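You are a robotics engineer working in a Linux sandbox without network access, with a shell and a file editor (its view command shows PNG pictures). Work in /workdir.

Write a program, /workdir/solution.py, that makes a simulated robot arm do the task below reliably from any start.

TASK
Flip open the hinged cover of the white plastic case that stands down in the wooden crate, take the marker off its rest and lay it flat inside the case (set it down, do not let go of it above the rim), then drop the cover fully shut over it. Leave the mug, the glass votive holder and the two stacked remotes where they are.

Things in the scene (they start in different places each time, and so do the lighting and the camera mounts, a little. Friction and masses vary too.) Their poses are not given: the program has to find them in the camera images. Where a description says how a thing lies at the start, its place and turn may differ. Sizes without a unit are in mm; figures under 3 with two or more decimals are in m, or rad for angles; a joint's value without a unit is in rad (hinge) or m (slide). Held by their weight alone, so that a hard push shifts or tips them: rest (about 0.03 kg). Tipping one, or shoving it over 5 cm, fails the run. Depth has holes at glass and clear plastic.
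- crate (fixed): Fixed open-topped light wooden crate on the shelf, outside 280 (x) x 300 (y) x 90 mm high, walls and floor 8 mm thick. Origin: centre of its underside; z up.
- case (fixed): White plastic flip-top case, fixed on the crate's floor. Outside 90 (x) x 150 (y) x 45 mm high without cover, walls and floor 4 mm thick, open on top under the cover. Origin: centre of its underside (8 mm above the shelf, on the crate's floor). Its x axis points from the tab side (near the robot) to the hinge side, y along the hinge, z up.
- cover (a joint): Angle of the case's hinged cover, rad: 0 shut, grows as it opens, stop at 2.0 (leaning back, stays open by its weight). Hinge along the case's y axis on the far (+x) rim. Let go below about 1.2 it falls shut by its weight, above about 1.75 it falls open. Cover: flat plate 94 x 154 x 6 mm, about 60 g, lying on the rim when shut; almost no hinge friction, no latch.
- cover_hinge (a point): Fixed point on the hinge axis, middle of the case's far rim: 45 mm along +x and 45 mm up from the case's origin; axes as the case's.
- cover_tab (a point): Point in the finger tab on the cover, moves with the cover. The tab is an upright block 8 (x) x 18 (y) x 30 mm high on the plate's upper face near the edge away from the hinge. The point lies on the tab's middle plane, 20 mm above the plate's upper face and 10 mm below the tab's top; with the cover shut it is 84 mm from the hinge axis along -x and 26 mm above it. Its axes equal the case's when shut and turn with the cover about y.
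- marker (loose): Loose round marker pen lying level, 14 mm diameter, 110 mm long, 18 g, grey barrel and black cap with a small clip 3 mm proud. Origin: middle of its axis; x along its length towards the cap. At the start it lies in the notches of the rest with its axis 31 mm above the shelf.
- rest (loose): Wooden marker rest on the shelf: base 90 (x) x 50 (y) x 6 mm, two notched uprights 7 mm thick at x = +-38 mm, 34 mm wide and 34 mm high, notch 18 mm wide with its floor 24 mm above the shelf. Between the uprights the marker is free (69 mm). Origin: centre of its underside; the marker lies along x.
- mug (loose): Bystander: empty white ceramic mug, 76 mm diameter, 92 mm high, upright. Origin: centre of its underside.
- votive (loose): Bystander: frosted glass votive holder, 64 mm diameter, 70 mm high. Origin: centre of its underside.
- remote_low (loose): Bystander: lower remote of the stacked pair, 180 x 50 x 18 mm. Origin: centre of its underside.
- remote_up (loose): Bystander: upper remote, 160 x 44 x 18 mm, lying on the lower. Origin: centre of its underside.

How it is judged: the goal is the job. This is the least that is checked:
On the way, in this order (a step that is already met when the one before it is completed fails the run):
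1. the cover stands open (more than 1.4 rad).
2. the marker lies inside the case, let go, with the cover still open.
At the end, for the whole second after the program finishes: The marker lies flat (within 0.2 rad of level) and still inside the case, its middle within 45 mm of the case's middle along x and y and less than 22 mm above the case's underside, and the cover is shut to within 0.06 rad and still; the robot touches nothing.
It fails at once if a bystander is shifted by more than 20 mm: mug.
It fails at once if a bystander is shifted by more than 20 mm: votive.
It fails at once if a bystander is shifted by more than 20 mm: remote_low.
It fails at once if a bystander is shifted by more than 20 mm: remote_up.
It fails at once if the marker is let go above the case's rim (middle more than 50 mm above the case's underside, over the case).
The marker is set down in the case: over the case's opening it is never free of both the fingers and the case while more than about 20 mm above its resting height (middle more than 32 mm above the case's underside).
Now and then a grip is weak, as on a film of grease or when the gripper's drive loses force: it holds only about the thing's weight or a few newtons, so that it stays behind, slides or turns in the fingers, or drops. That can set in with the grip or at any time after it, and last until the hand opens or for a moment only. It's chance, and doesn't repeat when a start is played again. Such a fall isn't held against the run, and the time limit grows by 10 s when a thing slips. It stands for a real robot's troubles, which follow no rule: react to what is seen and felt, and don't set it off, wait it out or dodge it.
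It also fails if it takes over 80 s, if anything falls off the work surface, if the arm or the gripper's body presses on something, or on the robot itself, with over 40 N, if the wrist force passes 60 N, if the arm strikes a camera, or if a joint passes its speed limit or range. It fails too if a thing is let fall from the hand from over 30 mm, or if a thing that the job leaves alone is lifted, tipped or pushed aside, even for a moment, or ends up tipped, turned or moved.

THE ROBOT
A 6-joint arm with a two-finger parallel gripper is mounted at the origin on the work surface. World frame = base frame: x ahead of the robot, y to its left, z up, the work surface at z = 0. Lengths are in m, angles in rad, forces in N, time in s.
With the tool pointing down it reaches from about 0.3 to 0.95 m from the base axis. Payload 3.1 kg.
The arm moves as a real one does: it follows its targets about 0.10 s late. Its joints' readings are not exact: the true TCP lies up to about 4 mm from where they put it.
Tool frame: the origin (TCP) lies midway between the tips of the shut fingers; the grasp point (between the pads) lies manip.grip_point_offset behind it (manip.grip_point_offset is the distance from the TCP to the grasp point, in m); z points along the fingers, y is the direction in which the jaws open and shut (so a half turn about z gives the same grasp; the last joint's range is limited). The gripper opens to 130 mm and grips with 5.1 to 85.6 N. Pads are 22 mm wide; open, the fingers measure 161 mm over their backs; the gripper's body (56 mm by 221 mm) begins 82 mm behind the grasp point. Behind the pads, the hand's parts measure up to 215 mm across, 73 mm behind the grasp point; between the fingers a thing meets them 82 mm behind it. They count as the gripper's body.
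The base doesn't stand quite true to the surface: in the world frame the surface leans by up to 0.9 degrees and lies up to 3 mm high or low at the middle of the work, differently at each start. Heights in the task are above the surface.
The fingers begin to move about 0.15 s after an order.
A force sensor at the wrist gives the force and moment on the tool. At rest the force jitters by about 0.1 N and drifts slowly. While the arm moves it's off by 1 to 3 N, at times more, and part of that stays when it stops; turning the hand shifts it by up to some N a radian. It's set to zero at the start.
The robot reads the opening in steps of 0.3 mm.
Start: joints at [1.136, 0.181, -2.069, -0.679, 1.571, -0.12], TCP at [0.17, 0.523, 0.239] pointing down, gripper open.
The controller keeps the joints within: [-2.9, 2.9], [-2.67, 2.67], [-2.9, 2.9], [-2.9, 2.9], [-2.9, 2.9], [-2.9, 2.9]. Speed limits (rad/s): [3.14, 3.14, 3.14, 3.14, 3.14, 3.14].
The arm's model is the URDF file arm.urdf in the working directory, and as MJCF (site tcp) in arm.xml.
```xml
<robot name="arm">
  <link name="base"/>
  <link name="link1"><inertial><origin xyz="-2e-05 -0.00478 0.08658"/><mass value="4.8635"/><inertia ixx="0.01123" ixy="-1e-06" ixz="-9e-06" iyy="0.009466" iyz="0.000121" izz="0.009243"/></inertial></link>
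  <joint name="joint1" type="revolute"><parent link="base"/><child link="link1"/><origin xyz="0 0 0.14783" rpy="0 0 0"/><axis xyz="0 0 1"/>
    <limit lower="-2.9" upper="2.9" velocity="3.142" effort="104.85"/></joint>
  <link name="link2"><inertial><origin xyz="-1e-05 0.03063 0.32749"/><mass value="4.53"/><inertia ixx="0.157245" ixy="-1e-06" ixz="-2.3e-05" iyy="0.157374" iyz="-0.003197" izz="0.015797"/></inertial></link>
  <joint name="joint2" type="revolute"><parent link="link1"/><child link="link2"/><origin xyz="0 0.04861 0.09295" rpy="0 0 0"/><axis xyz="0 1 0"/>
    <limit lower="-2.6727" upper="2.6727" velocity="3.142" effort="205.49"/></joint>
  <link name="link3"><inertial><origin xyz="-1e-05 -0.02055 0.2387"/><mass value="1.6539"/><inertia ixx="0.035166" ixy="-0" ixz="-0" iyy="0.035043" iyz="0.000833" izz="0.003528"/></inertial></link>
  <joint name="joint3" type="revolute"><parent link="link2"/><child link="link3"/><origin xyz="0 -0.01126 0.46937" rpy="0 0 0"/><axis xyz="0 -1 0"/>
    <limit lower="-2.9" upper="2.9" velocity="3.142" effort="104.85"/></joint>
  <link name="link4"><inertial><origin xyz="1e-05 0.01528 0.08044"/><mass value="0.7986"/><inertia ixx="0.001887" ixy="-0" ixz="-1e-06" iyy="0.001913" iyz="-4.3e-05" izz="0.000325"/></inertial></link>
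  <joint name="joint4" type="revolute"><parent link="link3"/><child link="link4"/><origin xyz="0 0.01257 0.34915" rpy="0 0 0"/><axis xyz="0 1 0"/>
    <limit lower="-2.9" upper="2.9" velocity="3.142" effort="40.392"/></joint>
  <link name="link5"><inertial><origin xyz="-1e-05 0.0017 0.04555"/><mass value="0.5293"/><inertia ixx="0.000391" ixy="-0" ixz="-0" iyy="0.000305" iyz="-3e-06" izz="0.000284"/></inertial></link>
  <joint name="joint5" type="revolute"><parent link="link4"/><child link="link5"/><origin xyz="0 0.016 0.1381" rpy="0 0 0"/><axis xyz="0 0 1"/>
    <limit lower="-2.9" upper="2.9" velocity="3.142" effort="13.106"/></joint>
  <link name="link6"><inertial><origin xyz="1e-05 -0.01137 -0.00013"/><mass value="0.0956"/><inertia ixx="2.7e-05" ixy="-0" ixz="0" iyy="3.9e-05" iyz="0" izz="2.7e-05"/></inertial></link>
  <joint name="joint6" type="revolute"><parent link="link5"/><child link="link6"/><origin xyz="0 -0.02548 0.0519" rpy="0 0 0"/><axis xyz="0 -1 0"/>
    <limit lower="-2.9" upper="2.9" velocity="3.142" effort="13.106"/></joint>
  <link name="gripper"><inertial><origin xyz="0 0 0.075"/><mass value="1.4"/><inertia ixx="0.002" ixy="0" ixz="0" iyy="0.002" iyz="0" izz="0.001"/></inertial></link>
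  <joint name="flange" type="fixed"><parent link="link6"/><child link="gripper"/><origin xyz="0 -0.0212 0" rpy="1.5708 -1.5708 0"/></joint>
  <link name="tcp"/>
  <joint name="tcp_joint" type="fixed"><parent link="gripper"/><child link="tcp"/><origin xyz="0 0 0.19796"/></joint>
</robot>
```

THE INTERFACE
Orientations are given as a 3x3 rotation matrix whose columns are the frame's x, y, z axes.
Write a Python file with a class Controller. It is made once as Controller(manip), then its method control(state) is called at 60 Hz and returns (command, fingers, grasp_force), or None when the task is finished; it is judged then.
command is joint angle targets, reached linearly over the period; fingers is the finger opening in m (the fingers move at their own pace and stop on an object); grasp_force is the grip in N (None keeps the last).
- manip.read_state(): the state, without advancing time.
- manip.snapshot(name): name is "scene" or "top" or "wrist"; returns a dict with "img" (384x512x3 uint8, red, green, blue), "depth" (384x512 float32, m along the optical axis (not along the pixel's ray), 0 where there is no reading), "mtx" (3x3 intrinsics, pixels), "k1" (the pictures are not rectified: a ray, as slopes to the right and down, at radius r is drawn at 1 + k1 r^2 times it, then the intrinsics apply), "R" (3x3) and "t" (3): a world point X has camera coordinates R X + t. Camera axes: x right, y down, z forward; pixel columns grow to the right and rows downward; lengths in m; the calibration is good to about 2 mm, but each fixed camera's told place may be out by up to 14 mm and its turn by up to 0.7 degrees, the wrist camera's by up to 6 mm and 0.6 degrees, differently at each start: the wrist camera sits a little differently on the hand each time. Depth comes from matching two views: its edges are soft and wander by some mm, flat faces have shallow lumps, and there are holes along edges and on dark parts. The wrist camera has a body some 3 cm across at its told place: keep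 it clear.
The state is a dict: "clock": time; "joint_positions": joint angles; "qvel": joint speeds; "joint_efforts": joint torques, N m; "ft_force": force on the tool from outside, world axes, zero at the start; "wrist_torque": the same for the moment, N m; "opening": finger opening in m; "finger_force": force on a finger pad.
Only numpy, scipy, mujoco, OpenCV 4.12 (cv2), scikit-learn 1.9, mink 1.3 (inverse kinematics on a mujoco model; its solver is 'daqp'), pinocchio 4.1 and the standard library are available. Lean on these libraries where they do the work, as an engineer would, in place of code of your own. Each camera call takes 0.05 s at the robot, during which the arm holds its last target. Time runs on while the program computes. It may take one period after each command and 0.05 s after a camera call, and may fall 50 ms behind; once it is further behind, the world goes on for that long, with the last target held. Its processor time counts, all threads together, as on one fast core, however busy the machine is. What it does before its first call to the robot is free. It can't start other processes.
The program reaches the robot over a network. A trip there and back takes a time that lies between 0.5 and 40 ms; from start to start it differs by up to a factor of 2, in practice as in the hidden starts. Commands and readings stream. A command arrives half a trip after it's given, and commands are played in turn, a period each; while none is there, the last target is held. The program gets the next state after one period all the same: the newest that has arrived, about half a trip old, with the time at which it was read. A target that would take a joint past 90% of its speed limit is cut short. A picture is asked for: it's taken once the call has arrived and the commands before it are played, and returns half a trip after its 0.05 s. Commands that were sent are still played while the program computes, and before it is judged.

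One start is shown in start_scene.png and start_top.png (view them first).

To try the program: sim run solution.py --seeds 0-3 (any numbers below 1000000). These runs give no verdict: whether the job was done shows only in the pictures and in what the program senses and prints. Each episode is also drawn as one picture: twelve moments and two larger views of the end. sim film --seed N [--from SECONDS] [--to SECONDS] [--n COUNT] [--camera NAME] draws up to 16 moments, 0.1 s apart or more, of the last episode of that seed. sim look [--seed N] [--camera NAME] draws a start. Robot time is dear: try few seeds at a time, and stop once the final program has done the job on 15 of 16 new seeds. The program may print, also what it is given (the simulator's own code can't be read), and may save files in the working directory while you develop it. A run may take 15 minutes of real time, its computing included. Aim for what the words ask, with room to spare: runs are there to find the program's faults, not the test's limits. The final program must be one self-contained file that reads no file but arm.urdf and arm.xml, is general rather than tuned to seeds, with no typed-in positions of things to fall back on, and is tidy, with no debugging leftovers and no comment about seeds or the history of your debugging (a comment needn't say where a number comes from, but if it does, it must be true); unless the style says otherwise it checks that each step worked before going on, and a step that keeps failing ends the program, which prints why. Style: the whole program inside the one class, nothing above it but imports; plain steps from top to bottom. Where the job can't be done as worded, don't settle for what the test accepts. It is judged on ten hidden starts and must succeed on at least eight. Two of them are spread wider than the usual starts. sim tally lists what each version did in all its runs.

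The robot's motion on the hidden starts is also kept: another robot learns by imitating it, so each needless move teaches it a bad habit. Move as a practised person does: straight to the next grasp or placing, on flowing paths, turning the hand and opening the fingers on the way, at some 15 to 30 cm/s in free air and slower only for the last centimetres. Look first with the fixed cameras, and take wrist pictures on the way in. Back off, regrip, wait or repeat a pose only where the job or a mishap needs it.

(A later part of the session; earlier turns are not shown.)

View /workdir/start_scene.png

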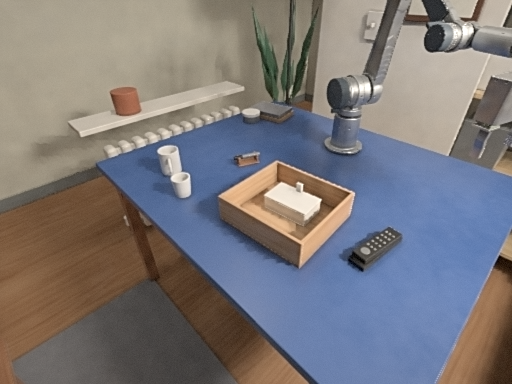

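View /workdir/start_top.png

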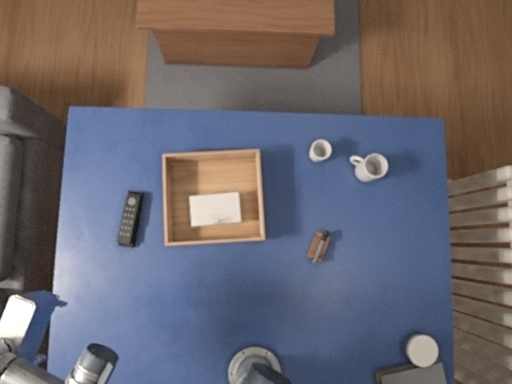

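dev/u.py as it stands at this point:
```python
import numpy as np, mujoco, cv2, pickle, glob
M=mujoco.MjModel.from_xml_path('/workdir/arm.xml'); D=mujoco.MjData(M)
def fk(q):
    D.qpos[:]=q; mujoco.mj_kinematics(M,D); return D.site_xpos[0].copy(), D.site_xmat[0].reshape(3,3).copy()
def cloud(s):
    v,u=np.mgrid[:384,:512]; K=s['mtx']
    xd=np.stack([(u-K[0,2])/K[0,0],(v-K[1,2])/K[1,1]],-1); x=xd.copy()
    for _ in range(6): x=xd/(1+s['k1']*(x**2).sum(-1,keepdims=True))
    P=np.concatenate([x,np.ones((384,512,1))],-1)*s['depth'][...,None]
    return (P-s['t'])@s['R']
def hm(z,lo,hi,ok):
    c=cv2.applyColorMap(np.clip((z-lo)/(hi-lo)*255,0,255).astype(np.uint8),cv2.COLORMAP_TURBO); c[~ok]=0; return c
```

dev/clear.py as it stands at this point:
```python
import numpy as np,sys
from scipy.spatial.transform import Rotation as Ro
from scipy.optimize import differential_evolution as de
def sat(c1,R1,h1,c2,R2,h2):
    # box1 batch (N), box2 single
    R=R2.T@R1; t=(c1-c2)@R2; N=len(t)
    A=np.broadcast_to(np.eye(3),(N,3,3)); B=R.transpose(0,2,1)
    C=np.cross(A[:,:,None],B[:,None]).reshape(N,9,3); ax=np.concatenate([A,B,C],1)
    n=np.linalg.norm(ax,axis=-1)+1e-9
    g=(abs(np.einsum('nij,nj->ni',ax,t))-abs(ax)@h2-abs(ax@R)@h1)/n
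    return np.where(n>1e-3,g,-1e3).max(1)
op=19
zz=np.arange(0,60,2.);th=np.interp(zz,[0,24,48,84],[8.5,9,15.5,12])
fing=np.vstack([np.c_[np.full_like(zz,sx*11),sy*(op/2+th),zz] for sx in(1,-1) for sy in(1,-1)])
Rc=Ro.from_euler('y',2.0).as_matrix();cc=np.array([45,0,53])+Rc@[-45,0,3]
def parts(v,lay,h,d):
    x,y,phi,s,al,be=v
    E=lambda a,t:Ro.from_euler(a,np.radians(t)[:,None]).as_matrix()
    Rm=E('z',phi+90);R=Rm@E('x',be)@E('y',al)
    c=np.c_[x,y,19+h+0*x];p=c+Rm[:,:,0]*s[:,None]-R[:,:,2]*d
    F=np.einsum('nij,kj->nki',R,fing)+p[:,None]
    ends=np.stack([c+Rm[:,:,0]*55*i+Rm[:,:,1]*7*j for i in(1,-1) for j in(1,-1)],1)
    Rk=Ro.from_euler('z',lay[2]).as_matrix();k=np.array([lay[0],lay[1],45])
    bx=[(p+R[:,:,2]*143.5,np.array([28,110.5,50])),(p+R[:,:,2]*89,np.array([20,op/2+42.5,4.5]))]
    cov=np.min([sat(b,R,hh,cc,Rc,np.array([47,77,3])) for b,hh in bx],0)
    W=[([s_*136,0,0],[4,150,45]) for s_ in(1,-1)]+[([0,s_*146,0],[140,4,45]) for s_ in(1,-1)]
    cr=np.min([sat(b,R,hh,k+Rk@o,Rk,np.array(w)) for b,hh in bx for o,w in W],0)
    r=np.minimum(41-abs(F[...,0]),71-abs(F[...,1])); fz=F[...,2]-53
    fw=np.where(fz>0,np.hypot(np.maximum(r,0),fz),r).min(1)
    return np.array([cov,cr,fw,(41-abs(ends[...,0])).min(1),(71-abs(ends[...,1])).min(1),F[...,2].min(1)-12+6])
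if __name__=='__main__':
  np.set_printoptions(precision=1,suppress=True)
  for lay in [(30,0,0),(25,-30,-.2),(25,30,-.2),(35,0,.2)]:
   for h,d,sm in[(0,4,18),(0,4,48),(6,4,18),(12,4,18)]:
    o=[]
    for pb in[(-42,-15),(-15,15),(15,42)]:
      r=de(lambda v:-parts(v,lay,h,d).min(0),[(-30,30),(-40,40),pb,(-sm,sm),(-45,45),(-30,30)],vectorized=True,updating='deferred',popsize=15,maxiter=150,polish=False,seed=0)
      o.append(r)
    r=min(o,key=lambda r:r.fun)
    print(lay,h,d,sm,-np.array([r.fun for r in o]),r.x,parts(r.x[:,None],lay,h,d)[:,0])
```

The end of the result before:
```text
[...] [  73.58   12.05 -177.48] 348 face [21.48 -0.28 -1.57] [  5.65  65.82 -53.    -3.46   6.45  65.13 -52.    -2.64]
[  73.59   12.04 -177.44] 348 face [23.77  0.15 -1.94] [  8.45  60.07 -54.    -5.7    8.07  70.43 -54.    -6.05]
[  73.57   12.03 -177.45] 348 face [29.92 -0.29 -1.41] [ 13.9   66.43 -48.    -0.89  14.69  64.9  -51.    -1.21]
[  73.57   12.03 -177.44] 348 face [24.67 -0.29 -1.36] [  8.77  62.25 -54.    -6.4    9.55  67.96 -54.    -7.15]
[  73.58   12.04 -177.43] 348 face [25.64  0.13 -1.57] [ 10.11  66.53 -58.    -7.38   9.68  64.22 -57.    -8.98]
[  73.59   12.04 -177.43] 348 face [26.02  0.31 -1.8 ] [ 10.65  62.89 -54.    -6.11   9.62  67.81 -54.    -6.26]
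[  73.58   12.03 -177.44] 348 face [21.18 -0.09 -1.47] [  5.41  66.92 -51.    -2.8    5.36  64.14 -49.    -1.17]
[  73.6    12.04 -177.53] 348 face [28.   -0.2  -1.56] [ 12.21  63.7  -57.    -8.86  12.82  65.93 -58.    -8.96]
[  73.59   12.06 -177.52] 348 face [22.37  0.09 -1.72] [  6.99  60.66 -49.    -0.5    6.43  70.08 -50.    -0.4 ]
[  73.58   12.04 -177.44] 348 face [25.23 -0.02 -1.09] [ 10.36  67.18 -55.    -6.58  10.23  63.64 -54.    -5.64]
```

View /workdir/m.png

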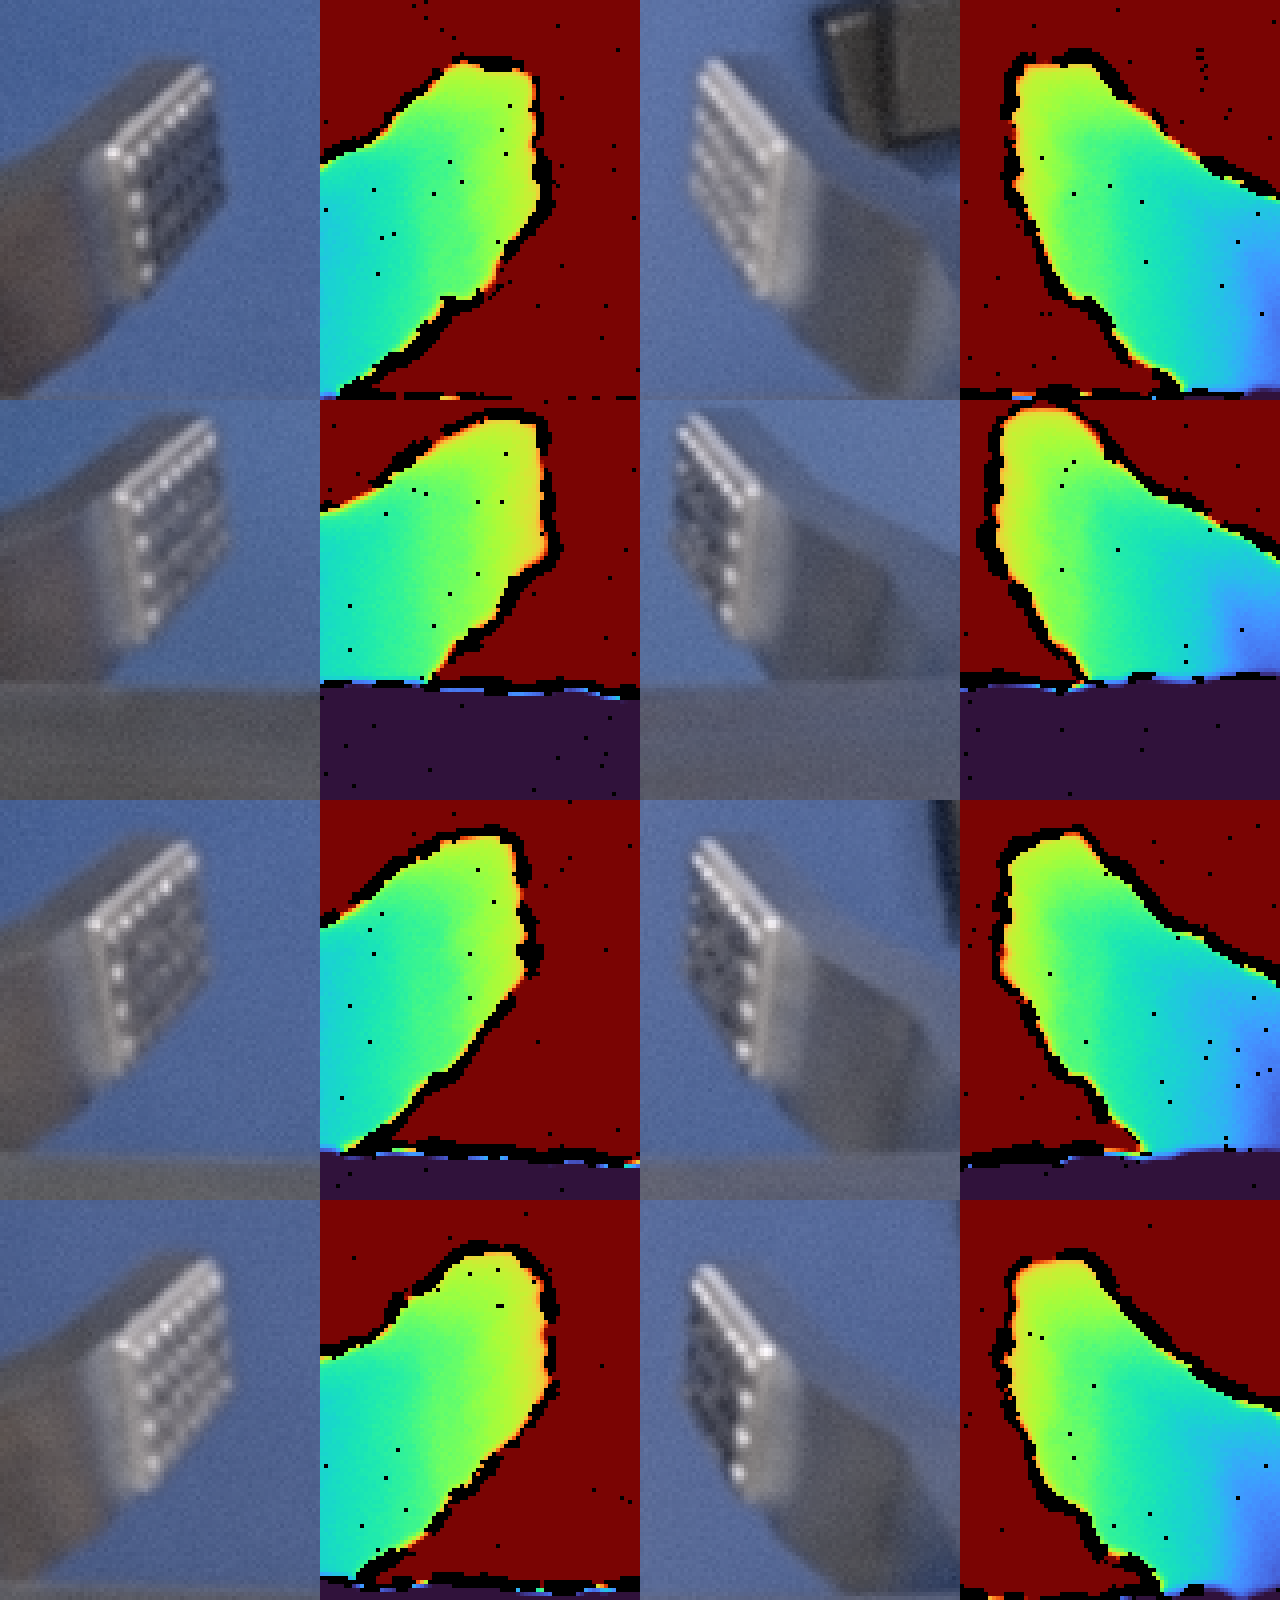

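```bash
cd /workdir; cat > solution.py <<'E'
from collections import deque
from itertools import product

import cv2
import mink
import mujoco
import numpy as np
from scipy.optimize import least_squares, minimize
from scipy.spatial.transform import Rotation


class Controller:
    """Opens the case by its tab, lays the marker in it and shuts it again.

    The hand is too wide to go straight down between the open cover and the crate's wall.
    So the marker is held like a pen, at the fingertips of a leaning hand, and is laid
    diagonally: one end of the hand then passes beside the cover, the other above the crate.

    Poses are 4x4 matrices in the world frame. Solids are sets of boxes, as a pair
    (poses, half sizes). The steps are generators that yield one command per period.
    """

    class Mishap(Exception):
        """A step did not work; the message says why."""

    RATE = 60
    TRIES = 4
    FAST, NEAR, CREEP, TURN = 0.28, 0.10, 0.015, 1.3     # m/s, m/s, m/s, rad/s
    BUMP, TOUCH = 22.0, 4.0                              # N
    COVER_STOP, COVER_LET_OPEN, COVER_LET_SHUT = 2.0, 1.94, 0.3
    TAB_WIDTH, TAB_GAP, TAB_GRIP = 0.018, 0.040, 8.0
    RADIUS, HALF_LENGTH = 0.007, 0.055                   # of the marker
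    MARKER_GAP, RELEASE_GAP, MARKER_GRIP = 0.032, 0.019, 15.0
    # The pen grip: the hand's lean, how far behind the marker's middle it takes hold, and
    # how far the fingertips reach past the marker's axis.
    LEAN, SETBACK, BITE = 0.38, 0.005, 0.003
    LAID_HEIGHT = 0.011                                  # marker's axis above the case's underside

    def __init__(self, manip):
        self.manip = manip
        model = mujoco.MjModel.from_xml_path("arm.xml")
        self.arm = mink.Configuration(model)
        self.reach = mink.FrameTask("tcp", "site", position_cost=1.0, orientation_cost=0.3)
        self.limits = [mink.ConfigurationLimit(model)]
        self.smoothing = np.hanning(22)[1:-1] / np.hanning(22).sum()
        self.rays = {}
        self.fingers, self.grip = self.TAB_GAP, self.TAB_GRIP
        self.held_width = None
        self.state = manip.read_state()
        self.halt()
        self.steps = self.job()

    def control(self, state):
        self.state = state
        try:
            return next(self.steps, None)
        except self.Mishap as why:
            print(f"Stopped: {why}")
            return None

    # ------------------------------------------------------------------ the job

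    def job(self):
        self.survey()
        self.calibrate_wrist_camera()
        yield from self.until_done("open the cover", self.open_cover)
        yield from self.until_done("lay the marker in the case", self.stow_marker)
        yield from self.until_done("shut the cover", self.shut_cover)
        print("Done: the marker lies in the case and the cover is shut.")

    def until_done(self, name, step):
        for attempt in range(self.TRIES):
            try:
                return (yield from step(again=attempt > 0))
            except self.Mishap as why:
                print(f"Try {attempt + 1} to {name} failed: {why}")
                yield from self.back_off()
        raise self.Mishap(f"could not {name} in {self.TRIES} tries")

    def open_cover(self, again):
        self.fingers = self.TAB_GAP
        yield from self.travel(self.raised(self.tab_grasp(0.0), 0.095))
        yield from self.glide(self.raised(self.goal, -0.02), 0.08)
        view = self.look()
        if again and self.cover_angle(view) > 1.8:
            self.cover = self.COVER_STOP
            return
        self.locate_shut_case(view)
        yield from self.glide(self.raised(self.tab_grasp(0.0), 0.035), 0.15)
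        yield from self.swing_cover(0.0, self.COVER_LET_OPEN)
        self.cover = self.cover_angle(self.look())
        if self.cover < 1.8:
            raise self.Mishap("the cover did not stay open")
        self.cover = self.COVER_STOP

    def stow_marker(self, again):
        if self.held_width is None:
            if again:
                yield from self.search_for_marker()
                if self.lies_in_case(self.marker):
                    return
            yield from self.pick_marker()
        yield from self.lay_marker()

    def pick_marker(self):
        grasp, _ = self.plan_grasp()
        self.fingers = self.MARKER_GAP
        over = self.raised(grasp, max(0.105, 0.135 - grasp[2, 3]))
        backwards = -self.unit(grasp[:3, 0] * [1, 1, 0])
        yield from self.travel(self.shifted(over, 0.06 * backwards))
        yield from self.glide(self.shifted(self.goal, 0.008 * backwards * -1 - [0, 0, 0.018]), 0.08)
        self.marker = self.find_marker(self.look(), near=self.marker[:3, 3])
        if self.marker is None:
            self.marker = grasp
            raise self.Mishap("the marker is not where it was seen")
        if self.rest is None:
            self.rest = self.marker @ self.frame([0, 0, -0.031])
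        grasp, self.fingers = self.plan_grasp()
        yield from self.glide(self.raised(grasp, 0.035), 0.15)
        yield from self.glide(self.raised(grasp, 0.008), self.NEAR)
        yield from self.glide(grasp, 0.05)
        yield from self.take_hold(2 * self.RADIUS, self.MARKER_GRIP)
        self.in_hand = np.linalg.inv(grasp) @ self.marker
        self.placing = None

    def lay_marker(self):
        place = self.plan_placing()
        if self.height(self.goal[:3, 3]) < 0.1:
            yield from self.glide(self.raised(self.goal, 0.02), self.NEAR)
            yield from self.rise_to(0.12)
        yield from self.travel(self.raised(place, 0.105))
        yield from self.glide(self.raised(place, 0.085), 0.08)
        view = self.look()
        self.case = self.fit(view, self.case_boxes(np.eye(4)), self.case)
        self.crate = self.fit(view, self.crate_boxes(np.eye(4)), self.crate)
        self.locate_marker_in_hand(view)
        place = self.plan_placing()
        yield from self.glide(self.raised(place, 0.055), self.NEAR)
        free_force = self.state["ft_force"]
        felt = yield from self.glide(self.raised(place, 0.008), 0.07, feel=(free_force, 2 * self.TOUCH))
        if not felt:
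            felt = yield from self.glide(self.raised(place, -0.006), self.CREEP,
                                         feel=(free_force, self.TOUCH))
        if not felt:
            yield from self.pause(0.2)
        short = self.tool_pose()[2, 3] - place[2, 3]
        if short > 0.004:
            raise self.Mishap(f"something is in the way {short * 1000:.0f} mm above the case's floor")
        yield from self.let_go(self.RELEASE_GAP)
        yield from self.glide(self.raised(place, 0.045), 0.12)
        self.fingers = self.TAB_GAP
        yield from self.glide(self.raised(place, 0.135), 0.2)
        self.marker = self.find_marker(self.look(), near=place[:3, 3], whole=False)
        if self.marker is None or not self.lies_in_case(self.marker):
            self.marker = place
            raise self.Mishap("the marker is not seen lying flat in the case")

    def shut_cover(self, again):
        self.fingers = self.TAB_GAP
        if again:
            yield from self.travel(self.raised(self.tab_grasp(0.0), 0.11))
            yield from self.pause(0.3)
            if self.cover_angle(self.look()) < 0.05:
                return
        yield from self.travel(self.tab_grasp(self.COVER_STOP) @ self.frame([0, 0, -0.06]))
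        yield from self.swing_cover(self.COVER_STOP, self.COVER_LET_SHUT)
        yield from self.pause(0.35)
        if self.cover_angle(self.look()) > 0.05:
            raise self.Mishap("the cover is not shut")

    def swing_cover(self, start, end):
        """Takes the tab, carries it round the hinge, lets go and draws back."""
        yield from self.glide(self.tab_grasp(start) @ self.frame([0, 0, -0.01]), self.NEAR)
        yield from self.glide(self.tab_grasp(start), 0.06)
        yield from self.take_hold(self.TAB_WIDTH, self.TAB_GRIP)
        for angle in np.linspace(start, end, round(abs(end - start) / 1.6 * self.RATE)):
            yield from self.step(self.tab_grasp(angle))
        yield from self.pause(0.2)
        yield from self.let_go(self.TAB_GAP)
        yield from self.glide(self.goal @ self.frame([0, 0, -0.065]), 0.18)

    def search_for_marker(self):
        """Looks down from above for a marker that got away, first where it was lost."""
        self.fingers = 0.11
        spots = [self.marker[:3, 3], self.case[:3, 3]]
        spots += [spots[0] + offset for offset in ([-0.15, 0, 0], [0.12, 0, 0], [0, -0.25, 0], [0, 0.25, 0])]
        for x, y, _ in spots:
            bearing = np.arctan2(y, x)
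            yield from self.travel(self.frame([x, y, 0.22], "z", bearing) @ self.frame([-0.04, 0, 0], "x", np.pi)
                                   @ self.frame([0, 0, 0], "y", 0.2))
            yield from self.pause(0.45)
            found = self.find_marker(self.look(), near=self.marker[:3, 3])
            if found is not None:
                self.marker = found
                return
        raise self.Mishap("the marker is nowhere to be seen")

    def back_off(self):
        """Gets clear after a mishap. A marker that is still in the fingers stays there."""
        self.halt()
        if self.held_width == self.TAB_WIDTH or self.state["opening"] < 0.008:
            yield from self.let_go(self.MARKER_GAP)
        yield from self.rise_to(0.16, careful=False)

    # ------------------------------------------------------------------ planning

    def tab_grasp(self, angle):
        """The hand on the tab. It tilts only a little; the tab pivots between the pads."""
        tab = self.hinge(self.case, angle) @ [-0.084, 0, 0.028, 1]
        hand = self.case @ self.frame([0, 0, 0], "xy", [np.pi, 0.14 * angle])
        hand[:3, 3] = tab[:3] + self.manip.grip_point_offset * hand[:3, 2]
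        return hand

    def hand_on_marker(self, marker, lean, setback, roll, bite):
        return (marker @ self.frame([-setback, 0, 0], "XY", [np.pi + roll, lean])
                @ self.frame([0, 0, bite]))

    def plan_grasp(self):
        """The pen grip, or the nearest grip to it that has room; and the opening for it."""
        if self.marker[:2, 0] @ self.marker[:2, 3] < 0:
            self.marker = self.marker @ self.frame([0, 0, 0], "z", np.pi)
        obstacles = self.obstacles()
        grasp = self.hand_on_marker(self.marker, self.LEAN, self.SETBACK, 0.0, self.BITE)
        if self.gaps([grasp], self.hand_boxes(self.MARKER_GAP), obstacles).min() > 0.004:
            return grasp, self.MARKER_GAP
        options = np.array(list(product((self.LEAN, 0.19, 0.0, -0.19), (self.SETBACK, 0.017, -0.008),
                                        (0.0, 0.2, -0.2, 0.4, -0.4))))
        grasps = np.array([self.hand_on_marker(self.marker, *option, self.BITE) for option in options])
        narrow = 0.022
        room = self.gaps(grasps, self.hand_boxes(narrow), obstacles).min(axis=(1, 2))
        oddness = np.abs(options - options[0]) @ [0.004, 0.1, 0.002]
        best = np.argmax(np.minimum(room, 0.006) - oddness)
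        if room[best] < 0:
            raise self.Mishap("the marker lies where the hand has no room")
        return grasps[best], narrow

    def plan_placing(self):
        """The hand's pose, with the marker on the case's floor, that keeps furthest from everything."""
        axis, middle = self.in_hand[:3, 0], self.in_hand[:3, 3]
        lean = np.arctan2(-axis[2], axis[0])
        setback = middle[0] / axis[0]
        bite = setback * axis[2] - middle[2]
        hand = self.hand_boxes(self.RELEASE_GAP)
        obstacles = self.join(self.crate_boxes(self.crate, floor=False), self.case_boxes(self.case, floor=False))
        scale = np.array([0.001, 0.001, 0.01, 0.01, 0.01])

        def poses(v):
            x, y, yaw, roll, tilt = v[:5] * scale
            marker = self.case @ self.frame([x, y, self.LAID_HEIGHT], "z", yaw)
            return self.hand_on_marker(marker, tilt, setback, roll, bite), marker

        def room(v):
            tool, marker = poses(v)
            walls = self.gaps([marker], self.marker_box(), obstacles).min(axis=1).ravel()
            return 1000 * np.r_[self.gaps([tool], hand, obstacles).min(axis=1).ravel(), 1.25 * walls]

        # The marker is to arrive level. If it sits oddly in the fingers, the floor will level it.
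        tilt = 100 * (lean if abs(lean - self.LEAN) < 0.06 else self.LEAN)
        starts = [self.placing] if self.placing is not None else [
            np.array([0, -15 * side, 100 * side, 0, tilt, 0]) for side in (1, -1)]
        results = [minimize(lambda v: -v[5], start, jac=lambda v: -np.eye(6)[5], method="SLSQP",
                            bounds=[(-20, 20), (-30, 30), (start[2] - 25, start[2] + 25), (-20, 20),
                                    (tilt, tilt), (None, None)],
                            constraints={"type": "ineq", "fun": lambda v: room(v) - v[5]},
                            options={"maxiter": 15, "ftol": 0.01, "eps": 0.01}).x for start in starts]
        self.placing = max(results, key=lambda v: room(v).min())
        self.room = room(self.placing).min()
        return poses(self.placing)[0]

    def lies_in_case(self, marker):
        local = np.linalg.inv(self.case) @ marker
        x, y, z = local[:3, 3]
        return abs(x) < 0.041 and abs(y) < 0.071 and z < 0.019 and abs(local[2, 0]) < 0.15

    # ------------------------------------------------------------------ moving

    def step(self, pose, careful=True):
        """One period. Targets pass through a moving average, so that moves flow into each other."""
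        self.goal = pose
        self.reach.set_target(mink.SE3.from_matrix(pose))
        for _ in range(2):
            self.arm.integrate_inplace(
                mink.solve_ik(self.arm, [self.reach], 1.0, "daqp", damping=1e-5, limits=self.limits), 1.0)
        self.targets.append(self.arm.q)
        yield self.smoothing @ np.array(self.targets), self.fingers, self.grip
        if careful and np.linalg.norm(self.state["ft_force"]) > self.BUMP:
            raise self.Mishap("the hand bumped into something")
        if self.held_width and self.state["opening"] < 0.5 * self.held_width:
            self.held_width = None
            self.lost_at = self.tool_pose()
            raise self.Mishap("it slipped out of the fingers")

    def glide(self, goal, speed, arch=0.0, feel=None, careful=True):
        """Moves to goal. With feel = (free force, threshold) it stops at a touch and returns True."""
        start = self.goal
        length = np.hypot(np.linalg.norm(goal[:3, 3] - start[:3, 3]), 2 * arch)
        turn = Rotation.from_matrix(start[:3, :3].T @ goal[:3, :3]).magnitude()
        periods = max(1, round(self.RATE * max(length / speed, turn / self.TURN)))
        for pose in self.path(start, goal, arch, periods):
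            yield from self.step(pose, careful)
            if feel and np.linalg.norm(self.state["ft_force"] - feel[0]) > feel[1]:
                self.halt()
                return True
        return False

    def path(self, start, goal, arch, count):
        share = np.linspace(0, 1, count + 1)[1:, None]
        turn = Rotation.from_matrix(start[:3, :3].T @ goal[:3, :3]).as_rotvec()
        poses = np.tile(np.eye(4), (count, 1, 1))
        poses[:, :3, :3] = start[:3, :3] @ Rotation.from_rotvec(share * turn).as_matrix()
        poses[:, :3, 3] = start[:3, 3] + share * (goal[:3, 3] - start[:3, 3]) + np.sin(np.pi * share) * [0, 0, arch]
        return poses

    def travel(self, goal):
        """Goes through free air, arching no higher than what stands in between calls for."""
        moving = self.hand_boxes(self.fingers)
        if self.held_width:
            moving = self.join(moving, self.marker_box(self.in_hand))
        obstacles = self.obstacles()
        for arch in (0.0, 0.02, 0.04, 0.06, 0.09):
            room = self.gaps(self.path(self.goal, goal, arch, 12), moving, obstacles).min(axis=(1, 2))
            if room[:-1].min() > min(0.018, room[-1] - 0.002):
                break
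        yield from self.glide(goal, self.FAST, arch)

    def rise_to(self, height, careful=True):
        lift = max(0.0, height - self.height(self.goal[:3, 3]))
        yield from self.glide(self.raised(self.goal, lift), 0.2, careful=careful)

    def pause(self, seconds):
        for _ in range(round(seconds * self.RATE)):
            yield from self.step(self.goal)

    def halt(self):
        """Drops the rest of the move and holds the arm where it is."""
        joints = self.state["joint_positions"]
        self.targets = deque([joints] * len(self.smoothing), maxlen=len(self.smoothing))
        self.goal = self.tool_pose()
        self.arm.update(joints)

    def tool_pose(self):
        target = self.arm.q
        self.arm.update(self.state["joint_positions"])
        pose = self.arm.get_transform_frame_to_world("tcp", "site").as_matrix()
        self.arm.update(target)
        return pose

    def take_hold(self, width, force):
        yield from self.pause(0.2)
        self.fingers, self.grip = 0.0, force
        for _ in range(self.RATE):
            yield from self.step(self.goal)
            if self.state["opening"] < width + 0.003 and self.state["finger_force"] > 0.6 * force:
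                break
        if abs(self.state["opening"] - width) > 0.005:
            raise self.Mishap(f"the fingers closed to {self.state['opening'] * 1000:.0f} mm")
        self.held_width = width

    def let_go(self, opening):
        self.held_width, self.fingers = None, opening
        for _ in range(round(0.25 * self.RATE)):
            yield from self.step(self.goal, careful=False)

    # ------------------------------------------------------------------ seeing

    def picture(self, name, stride):
        """Points in the camera's frame, which of them are sound, and the camera's told pose."""
        shot = self.manip.snapshot(name)
        depth = shot["depth"]
        if (name, stride) not in self.rays:
            rows, columns = np.mgrid[:depth.shape[0]:stride, :depth.shape[1]:stride]
            pixels = np.dstack([columns, rows]).astype(np.float32)
            slopes = cv2.undistortPoints(pixels.reshape(-1, 1, 2), shot["mtx"], np.array([shot["k1"], 0, 0, 0]))
            self.rays[name, stride] = np.dstack([slopes.reshape(pixels.shape), np.ones(rows.shape)])
        depth = np.where(depth > 0, depth, cv2.medianBlur(depth, 3))
        sound = depth > 0
        if name == "wrist":
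            sound &= cv2.morphologyEx(depth, cv2.MORPH_GRADIENT, np.ones((3, 3))) < 0.008
        camera = np.eye(4)
        camera[:3, :3], camera[:3, 3] = shot["R"].T, -shot["R"].T @ shot["t"]
        return self.rays[name, stride] * depth[::stride, ::stride, None], sound[::stride, ::stride], camera

    def survey(self):
        """Rough places of everything, from the top camera."""
        points, sound, camera = self.picture("top", 1)
        points = self.apply(camera, points)
        x, y, z = np.moveaxis(points, -1, 0)
        sound &= (x > 0.2) & (np.hypot(x, y) < 1.0) & (z > -0.05) & (z < 0.14)
        self.plane = self.fit_plane(points[sound][::15])
        z = points[..., 2] = self.height(points)
        self.plane = np.zeros(3)
        self.cover, self.rest, self.clutter = 0.0, None, []
        self.case = self.find_shut_case(points, sound & (z > 0.045) & (z < 0.072))
        self.crate = self.find_crate(points[sound & (z > 0.06)])
        outside = np.abs(self.apply(np.linalg.inv(self.crate), points)[..., :2]) > [0.15, 0.16]
        markers = []
        for blob in self.blobs(points, sound & outside.any(axis=-1) & (z > 0.014), 25):
            pose, length, width = self.outline(blob)
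            top = np.percentile(blob[:, 2], 95)
            if top < 0.05 and 0.06 < length < 0.135 and width < 0.042:
                markers.append((abs(length - 0.11) + width, self.raised(pose, 0.031)))
            else:
                tall = 0.092 if top > 0.048 else 0.036
                self.clutter.append((self.raised(pose, tall / 2), np.array([length, width, tall]) / 2))
        if not markers:
            raise self.Mishap("the top camera shows no marker")
        self.marker = min(markers, key=lambda found: found[0])[1]

    def find_shut_case(self, points, at_cover_height):
        flat = cv2.morphologyEx(at_cover_height.astype(np.uint8), cv2.MORPH_OPEN, np.ones((7, 7)))
        for blob in self.blobs(points, flat, 300):
            pose, length, width = self.outline(blob)
            if abs(length - 0.154) < 0.025 and abs(width - 0.094) < 0.025:
                away = np.sign(pose[:2, 1] @ pose[:2, 3])
                return pose @ self.frame([0, 0, np.median(blob[:, 2]) - 0.051], "z", away * np.pi / 2)
        raise self.Mishap("the shut case is not to be seen")

    def find_crate(self, rim):
        """The turn and place at which most high points lie on two pairs of parallel walls."""
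        rim = self.apply(np.linalg.inv(self.case), rim)
        rim = rim[np.linalg.norm(rim, axis=1) < 0.3]
        offsets = np.arange(-0.1, 0.1, 0.002)
        best = (0, None)
        for yaw in np.arange(-0.78, 0.78, 0.015):
            turn = self.frame([0, 0, 0], "z", yaw)
            votes = []
            for along, wall in zip((rim @ turn[:3, :2]).T, (0.136, 0.146)):
                counts = np.convolve(np.histogram(along, 300, (-0.3, 0.3))[0], np.hanning(7), "same")
                votes.append(sum(np.interp(offsets + side, np.linspace(-0.299, 0.299, 300), counts)
                                 for side in (wall, -wall)))
            score = votes[0].max() + votes[1].max()
            if score > best[0]:
                best = (score, turn @ self.frame([offsets[votes[0].argmax()], offsets[votes[1].argmax()], -0.008]))
        if best[1] is None:
            raise self.Mishap("the top camera shows no crate")
        return self.case @ best[1]

    def calibrate_wrist_camera(self):
        """Finds how the wrist camera really sits on the hand, from its view of the hand itself.

        The figures are where the body's face and the open fingers appear, in the tool frame,
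        on average over many mountings.
        """
        points, sound, camera = self.picture("wrist", 1)
        self.told_mount = np.linalg.inv(self.tool_pose()) @ camera
        points = self.apply(self.told_mount, points[sound])
        face = points[(points[:, 2] > -0.16) & (points[:, 2] < -0.112)][::10]
        per_y, per_z, _ = np.linalg.lstsq(np.c_[face[:, 1:], np.ones(len(face))], face[:, 0], rcond=None)[0]
        turn = self.frame([0, 0, 0], "zy", [per_y, -0.027 - per_z])
        points = self.apply(turn, points[(points[:, 2] > -0.08) & (points[:, 2] < 0.012)])
        tips = []
        for side in (1, -1):
            finger = points[(np.abs(side * points[:, 1] - 0.072) < 0.022) & (np.abs(points[:, 0]) < 0.025)]
            edge = np.percentile(finger[np.abs(finger[:, 2] + 0.05) < 0.015, 0], 90)
            tip = np.percentile(finger[finger[:, 0] > edge - 0.002, 2], 99)
            pad = finger[(np.abs(finger[:, 0] - edge + 0.01) < 0.005) & (np.abs(finger[:, 2] - tip + 0.011) < 0.005)]
            tips.append([edge, np.median(pad[:, 1]), tip])
        self.mount = self.frame([0.0098, 0, -0.0047] - np.mean(tips, axis=0)) @ turn @ self.told_mount

    def look(self):
        """A wrist picture: world points, and which of them are sound and not the hand."""
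        points, sound, camera = self.picture("wrist", 2)
        self.looked_from = camera @ np.linalg.inv(self.told_mount)
        points = self.apply(self.mount, points)
        x, y, z = np.moveaxis(points, -1, 0)
        finger = (np.abs(x) < 0.018) & (np.abs(np.abs(y) - self.state["opening"] / 2 - 0.009) < 0.012) & (z < 0.008)
        return self.apply(self.looked_from, points), sound & (z > -0.07) & ~finger

    def locate_shut_case(self, view):
        """Exact poses of case and crate. All else seen from the top camera is corrected with them."""
        points, sound = view
        rough = self.case
        self.cover = 0.0
        beside = np.linalg.norm(points[..., :2] - rough[:2, 3], axis=-1) < 0.13
        floor = np.percentile(points[sound & beside][:, 2], 15)
        found = self.find_shut_case(points, sound & (np.abs(points[..., 2] - floor - 0.051) < 0.012))
        self.case = self.fit(view, self.case_boxes(np.eye(4)), found)
        shift = self.frame(self.case[:3, 3] - rough[:3, 3])
        self.crate = self.fit(view, self.crate_boxes(np.eye(4)), shift @ self.crate)
        self.marker = shift @ self.marker
        self.clutter = [(shift @ pose, half) for pose, half in self.clutter]
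        up = self.crate[:3, 2]
        self.plane = np.array([-up[0], -up[1], up @ self.crate[:3, 3]]) / up[2]

    def cover_angle(self, view):
        """The commonest bearing from the hinge of the points in the space the cover sweeps."""
        x, y, z = self.apply(np.linalg.inv(self.hinge(self.case, 0.0)), view[0][view[1]]).T
        radius = np.hypot(x, z)
        bearing = np.arctan2(z, -x)
        swept = (np.abs(y) < 0.07) & (radius > 0.04) & (radius < 0.095) & (bearing > -0.05) & (bearing < 2.25)
        if swept.sum() < 40:
            raise self.Mishap("the cover is not to be seen")
        return np.median(bearing[swept] - 0.006 / radius[swept])

    def find_marker(self, view, near, whole=True):
        """The marker's pose among the points that belong to nothing else, or None."""
        points, sound = view
        sound = sound & (self.height(points) > 0.009)
        by_crate = sound & (np.abs(self.apply(np.linalg.inv(self.crate), points)[..., :2]) < [0.146, 0.156]).all(axis=-1)
        fixed = self.join(self.crate_boxes(self.crate), self.case_boxes(self.case))
        sound[by_crate] = self.nearest(points[by_crate], fixed)[0] > 0.005
        linked = cv2.dilate(sound.astype(np.uint8), np.ones((3, 3)))
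        found = []
        for blob in self.blobs(np.where(sound[..., None], points, np.nan), linked, 60):
            blob = blob[np.isfinite(blob[:, 0])]
            if len(blob) < 40 or len(blob) > 2500:
                continue
            middle = blob.mean(axis=0)
            axis = np.linalg.svd(blob - middle, full_matrices=False)[2][0]
            pose, ends, share = self.fit_cylinder(blob, self.along(middle - [0, 0, 0.005], axis))
            if share > 0.55 and (0.095 if whole else 0.04) < np.ptp(ends) < 0.12:
                self.dbg = ends, share
                found.append(pose @ self.frame([ends.mean(), 0, 0]))
        return min(found, key=lambda pose: np.linalg.norm(pose[:3, 3] - near), default=None)

    def locate_marker_in_hand(self, view):
        """Measures how the marker sits in the fingers, from the half that the camera sees."""
        points = self.apply(np.linalg.inv(self.looked_from), view[0][view[1]])
        x, y, z = points.T
        points = points[(np.abs(y) < 0.009) & (x > 0.012) & (np.hypot(x, z) < 0.075) & (np.hypot(x, z) > 0.02)]
        self.dbg = len(points)
        if len(points) < 40:
            return
        middle = points.mean(axis=0)
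        pivot = np.array([0, 0, -self.BITE])
        guess = self.frame(pivot, "YX", [-np.arctan2(middle[2] + 0.005 + self.BITE, middle[0]), np.pi])
        pose, ends, share = self.fit_cylinder(points, guess)
        self.dbg = ends, share, self.in_hand
        self.in_hand = pose @ self.frame([ends[1] + 0.002 - self.HALF_LENGTH, 0, 0])

    def fit_cylinder(self, points, guess):
        """The marker's barrel fitted to points: its pose, its seen ends, the share of points on it."""
        def moved(v):
            return guess @ self.frame([0, v[0], v[1]], "yz", v[2:])

        def misfit(v):
            local = (points - moved(v)[:3, 3]) @ moved(v)[:3, :3]
            return np.hypot(local[:, 1], local[:, 2]) - self.RADIUS

        fit = least_squares(misfit, np.zeros(4), loss="cauchy", f_scale=0.001, x_scale=[1, 1, 30, 30], max_nfev=12)
        pose, on = moved(fit.x), np.abs(fit.fun) < 0.002
        along = (points[on] - pose[:3, 3]) @ pose[:3, 0] if on.any() else np.zeros(1)
        return pose, np.percentile(along, [0.3, 99.7]), on.mean()

    def fit(self, view, boxes, pose):
        """Moves a solid's pose until the points near it lie on its faces."""
        points = view[0][view[1]][::7]
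        points = points[np.abs(self.nearest(self.apply(np.linalg.inv(pose), points), boxes)[0]) < 0.012]
        points = points[::max(1, len(points) // 1500)]
        for tolerance in (0.006, 0.004, 0.002, 0.0015, 0.001, 0.001):
            local = self.apply(np.linalg.inv(pose), points)
            distance, normal = self.nearest(local, boxes)
            weight = 1 / (1 + (distance / tolerance) ** 2) ** 2
            slope = np.c_[normal, np.cross(local, normal)]
            damping = np.diag([1, 1, 1, 0.01, 0.01, 0.01])
            move = np.linalg.solve(slope.T * weight @ slope + damping, slope.T @ (weight * distance))
            pose = pose @ self.frame(move[:3], "xyz", move[3:])
        return pose

    @staticmethod
    def fit_plane(points):
        design = np.c_[points[:, :2], np.ones(len(points))]
        plane = np.array([0, 0, np.median(points[:, 2])])
        for tolerance in (0.02, 0.01, 0.005, 0.004):
            on = np.abs(design @ plane - points[:, 2]) < tolerance
            plane = np.linalg.lstsq(design[on], points[on, 2], rcond=None)[0]
        return plane

    @staticmethod
    def blobs(points, mask, least):
        count, labels, stats, _ = cv2.connectedComponentsWithStats(mask.astype(np.uint8))
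        return [points[labels == i] for i in range(1, count) if stats[i, cv2.CC_STAT_AREA] >= least]

    def outline(self, points):
        """The smallest rectangle round points: its pose (x along it), length and width."""
        (x, y), (a, b), degrees = cv2.minAreaRect(points[:, :2].astype(np.float32))
        return self.frame([x, y, 0], "z", np.radians(degrees + 90 * (b > a))), max(a, b), min(a, b)

    def height(self, points):
        return points[..., 2] - points[..., :2] @ self.plane[:2] - self.plane[2]

    # ------------------------------------------------------------------ solids (sizes in mm)

    def boxes(self, pose, *spans):
        """Boxes from their (x from, x to, y from, y to, z from, z to) in the frame pose."""
        spans = np.reshape(spans, (-1, 3, 2)) / 1000
        poses = np.tile(np.eye(4), (len(spans), 1, 1))
        poses[:, :3, 3] = spans.mean(axis=2)
        return pose @ poses, np.ptp(spans, axis=2) / 2

    def open_box(self, pose, x, y, z, wall, floor):
        spans = [(-x, wall - x, -y, y, 0, z), (x - wall, x, -y, y, 0, z),
                 (-x, x, -y, wall - y, 0, z), (-x, x, y - wall, y, 0, z)]
        return self.boxes(pose, *spans, *([(-x, x, -y, y, 0, wall)] if floor else []))

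    def crate_boxes(self, pose, floor=True):
        return self.open_box(pose, 140, 150, 90, 8, floor)

    def case_boxes(self, pose, floor=True):
        return self.join(self.open_box(pose, 45, 75, 45, 4, floor),
                         self.boxes(self.hinge(pose, self.cover), (-92, 2, -77, 77, 0, 6), (-88, -80, -9, 9, 6, 36)))

    def hinge(self, case, angle):
        return case @ self.frame([0.045, 0, 0.045], "y", angle)

    def marker_box(self, pose=np.eye(4)):
        return self.boxes(pose, (-55, 55, -7, 7, -7, 7))

    def hand_boxes(self, opening):
        gap = 500 * opening
        fingers = [(-11, 11, side * gap, side * (gap + thick), top, tip)
                   for side in (1, -1) for thick, top, tip in ((10, -30, 0), (15.5, -85, -30))]
        return self.boxes(np.eye(4), (-28, 28, -110.5, 110.5, -195, -93.5),
                          (-20, 20, -gap - 42.5, gap + 42.5, -93.5, -84.5), *fingers)

    def obstacles(self):
        solids = [self.crate_boxes(self.crate, floor=False), self.case_boxes(self.case, floor=False)]
        solids += [([pose], [half]) for pose, half in self.clutter]
        if self.rest is not None:
            solids.append(self.boxes(self.rest, (-41.5, -34.5, -17, 17, 0, 34), (34.5, 41.5, -17, 17, 0, 34)))
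        return self.join(*solids)

    @staticmethod
    def join(*solids):
        return tuple(np.concatenate(part) for part in zip(*solids))

    @staticmethod
    def nearest(points, boxes):
        """Signed distance of each point from a solid, and the solid's normal there."""
        poses, halves = boxes
        local = (points[None] - poses[:, None, :3, 3]) @ poses[:, :3, :3]
        beyond = np.abs(local) - halves[:, None]
        x, y, z = np.moveaxis(beyond, -1, 0)
        deepest = np.maximum(np.maximum(x, y), z)
        outside = np.maximum(beyond, 0)
        distance = np.sqrt(np.einsum("bni,bni->bn", outside, outside)) + np.minimum(deepest, 0)
        which = distance.argmin(axis=0), np.arange(len(points))
        normal = np.where(deepest[which][:, None] > 0, outside[which], beyond[which] == deepest[which][:, None])
        normal *= np.sign(local[which]) / np.linalg.norm(normal, axis=1, keepdims=True)
        return distance[which], np.einsum("nij,nj->ni", poses[which[0], :3, :3], normal)

    @staticmethod
    def gaps(poses, moving, fixed):
        """Separating-axis gap for each pose, moving box and fixed box; negative if they overlap."""
        placed = (np.asarray(poses)[:, None] @ moving[0])[:, :, None]
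        relative = np.linalg.inv(fixed[0]) @ placed
        turn, offset = relative[..., :3, :3], relative[..., :3, 3:]
        own = np.swapaxes(turn, -1, -2)
        crossed = [own @ np.cross(axis, np.eye(3)) for axis in np.eye(3)]
        axes = np.concatenate([np.broadcast_to(np.eye(3), own.shape), own, *crossed], axis=-2)
        gap = np.abs(axes @ offset) - np.abs(axes) @ fixed[1][..., None] - np.abs(axes @ turn) @ moving[1][:, None, :, None]
        size = np.linalg.norm(axes, axis=-1)
        return np.where(size > 1e-3, gap[..., 0] / np.maximum(size, 1e-3), -np.inf).max(axis=-1)

    # ------------------------------------------------------------------ poses

    @staticmethod
    def frame(position, axes=None, angles=None):
        pose = np.eye(4)
        pose[:3, 3] = position
        if axes:
            pose[:3, :3] = Rotation.from_euler(axes, angles).as_matrix()
        return pose

    def along(self, position, axis):
        """A frame with x along axis and y level."""
        return self.frame(position, "ZY", [np.arctan2(axis[1], axis[0]), -np.arcsin(axis[2])])

    def shifted(self, pose, offset):
        return self.frame(offset) @ pose

    def raised(self, pose, lift):
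        return self.shifted(pose, [0, 0, lift])

    @staticmethod
    def apply(pose, points):
        return points @ pose[:3, :3].T + pose[:3, 3]

    @staticmethod
    def unit(vector):
        return vector / np.linalg.norm(vector)
E
cat > dev/off.py <<'E'
import sys; sys.path.insert(0,'.')
from u import *
import time
from solution import Controller
np.set_printoptions(precision=4,suppress=True,linewidth=200)
class Fake:
    grip_point_offset=.0115
    def __init__(s,d): s.d=d
    def read_state(s): return s.d['st']
    def snapshot(s,n): return s.d[n]
def ps(T): return np.r_[T[:3,3]*1000,np.degrees(np.arctan2(T[1,0],T[0,0])),np.degrees(T[:2,2])].round(1)
def tm(f,*a,**k):
    t=time.process_time();r=f(*a,**k);print('  %s %.0fms'%(f.__name__,1e3*(time.process_time()-t)),end='');return r
if __name__=='__main__':
  for f in sorted(glob.glob('data/p0*')):
    c=Controller(Fake(pickle.load(open(f,'rb'))));tm(c.survey);tm(c.calibrate_wrist_camera)
    print('\n',ps(c.case)[:4],ps(np.linalg.inv(c.case)@c.crate)[:4],ps(c.marker)[:4],len(c.clutter),ps(c.mount@np.linalg.inv(c.told_mount)))
    c.cover=2.;g,o=tm(c.plan_grasp);c.in_hand=np.linalg.inv(g)@c.marker;c.placing=None;p=tm(c.plan_placing);tm(c.plan_placing);print('\n',o,c.placing,c.room)
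  print(g,c.in_hand,c.tab_grasp(2.))
E
OMP_NUM_THREADS=1 OPENBLAS_NUM_THREADS=1 python dev/off.py
```

```text
  survey 193ms  calibrate_wrist_camera 48ms
 [619.  180.6   7.2  -1.1] [ 13.1 -41.9  -8.   -6.9] [ 563.9 -111.4   31.   154.2] 7 [ 2.8 -0.7  4.6  0.1  0.1 -0. ]
  plan_grasp 1ms  plan_placing 112ms  plan_placing 11ms
 0.032 [ -0.     -18.1826  96.0374   5.0841  38.       4.6711] 4.66578507591364
  survey 174ms  calibrate_wrist_camera 50ms
 [590.6  14.8   7.3 -15.9] [20.6 12.6 -8.   6.9] [ 473.6 -314.5   31.   177.7] 4 [-2.1  0.8 -1.   0.3  0.1 -0. ]
  plan_grasp 1ms  plan_placing 107ms  plan_placing 11ms
 0.032 [  0.      18.1827 -96.0373  -5.0876  38.       4.6712] 4.666931247090852
  survey 181ms  calibrate_wrist_camera 49ms
 [517.3  99.8   7.5  -8.2] [38.8 10.5 -8.   9.5] [712.1 197.7  31.   91.1] 5 [-1.1  0.8  5.4  0.  -0.  -0. ]
Traceback (most recent call last):
  File "/workdir/dev/off.py", line 18, in <module>
    c.cover=2.;g,o=tm(c.plan_grasp);c.in_hand=np.linalg.inv(g)@c.marker;c.placing=None;p=tm(c.plan_placing);tm(c.plan_placing);print('\n',o,c.placing,c.room)
                   ~~^^^^^^^^^^^^^^
  File "/workdir/dev/off.py", line 13, in tm
    t=time.process_time();r=f(*a,**k);print('  %s %.0fms'%(f.__name__,1e3*(time.process_time()-t)),end='');return r
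                            ~^^^^^^^^
  File "/workdir/solution.py", line 234, in plan_grasp
    raise self.Mishap("the marker lies where the hand has no room")
solution.Controller.Mishap: the marker lies where the hand has no room
```

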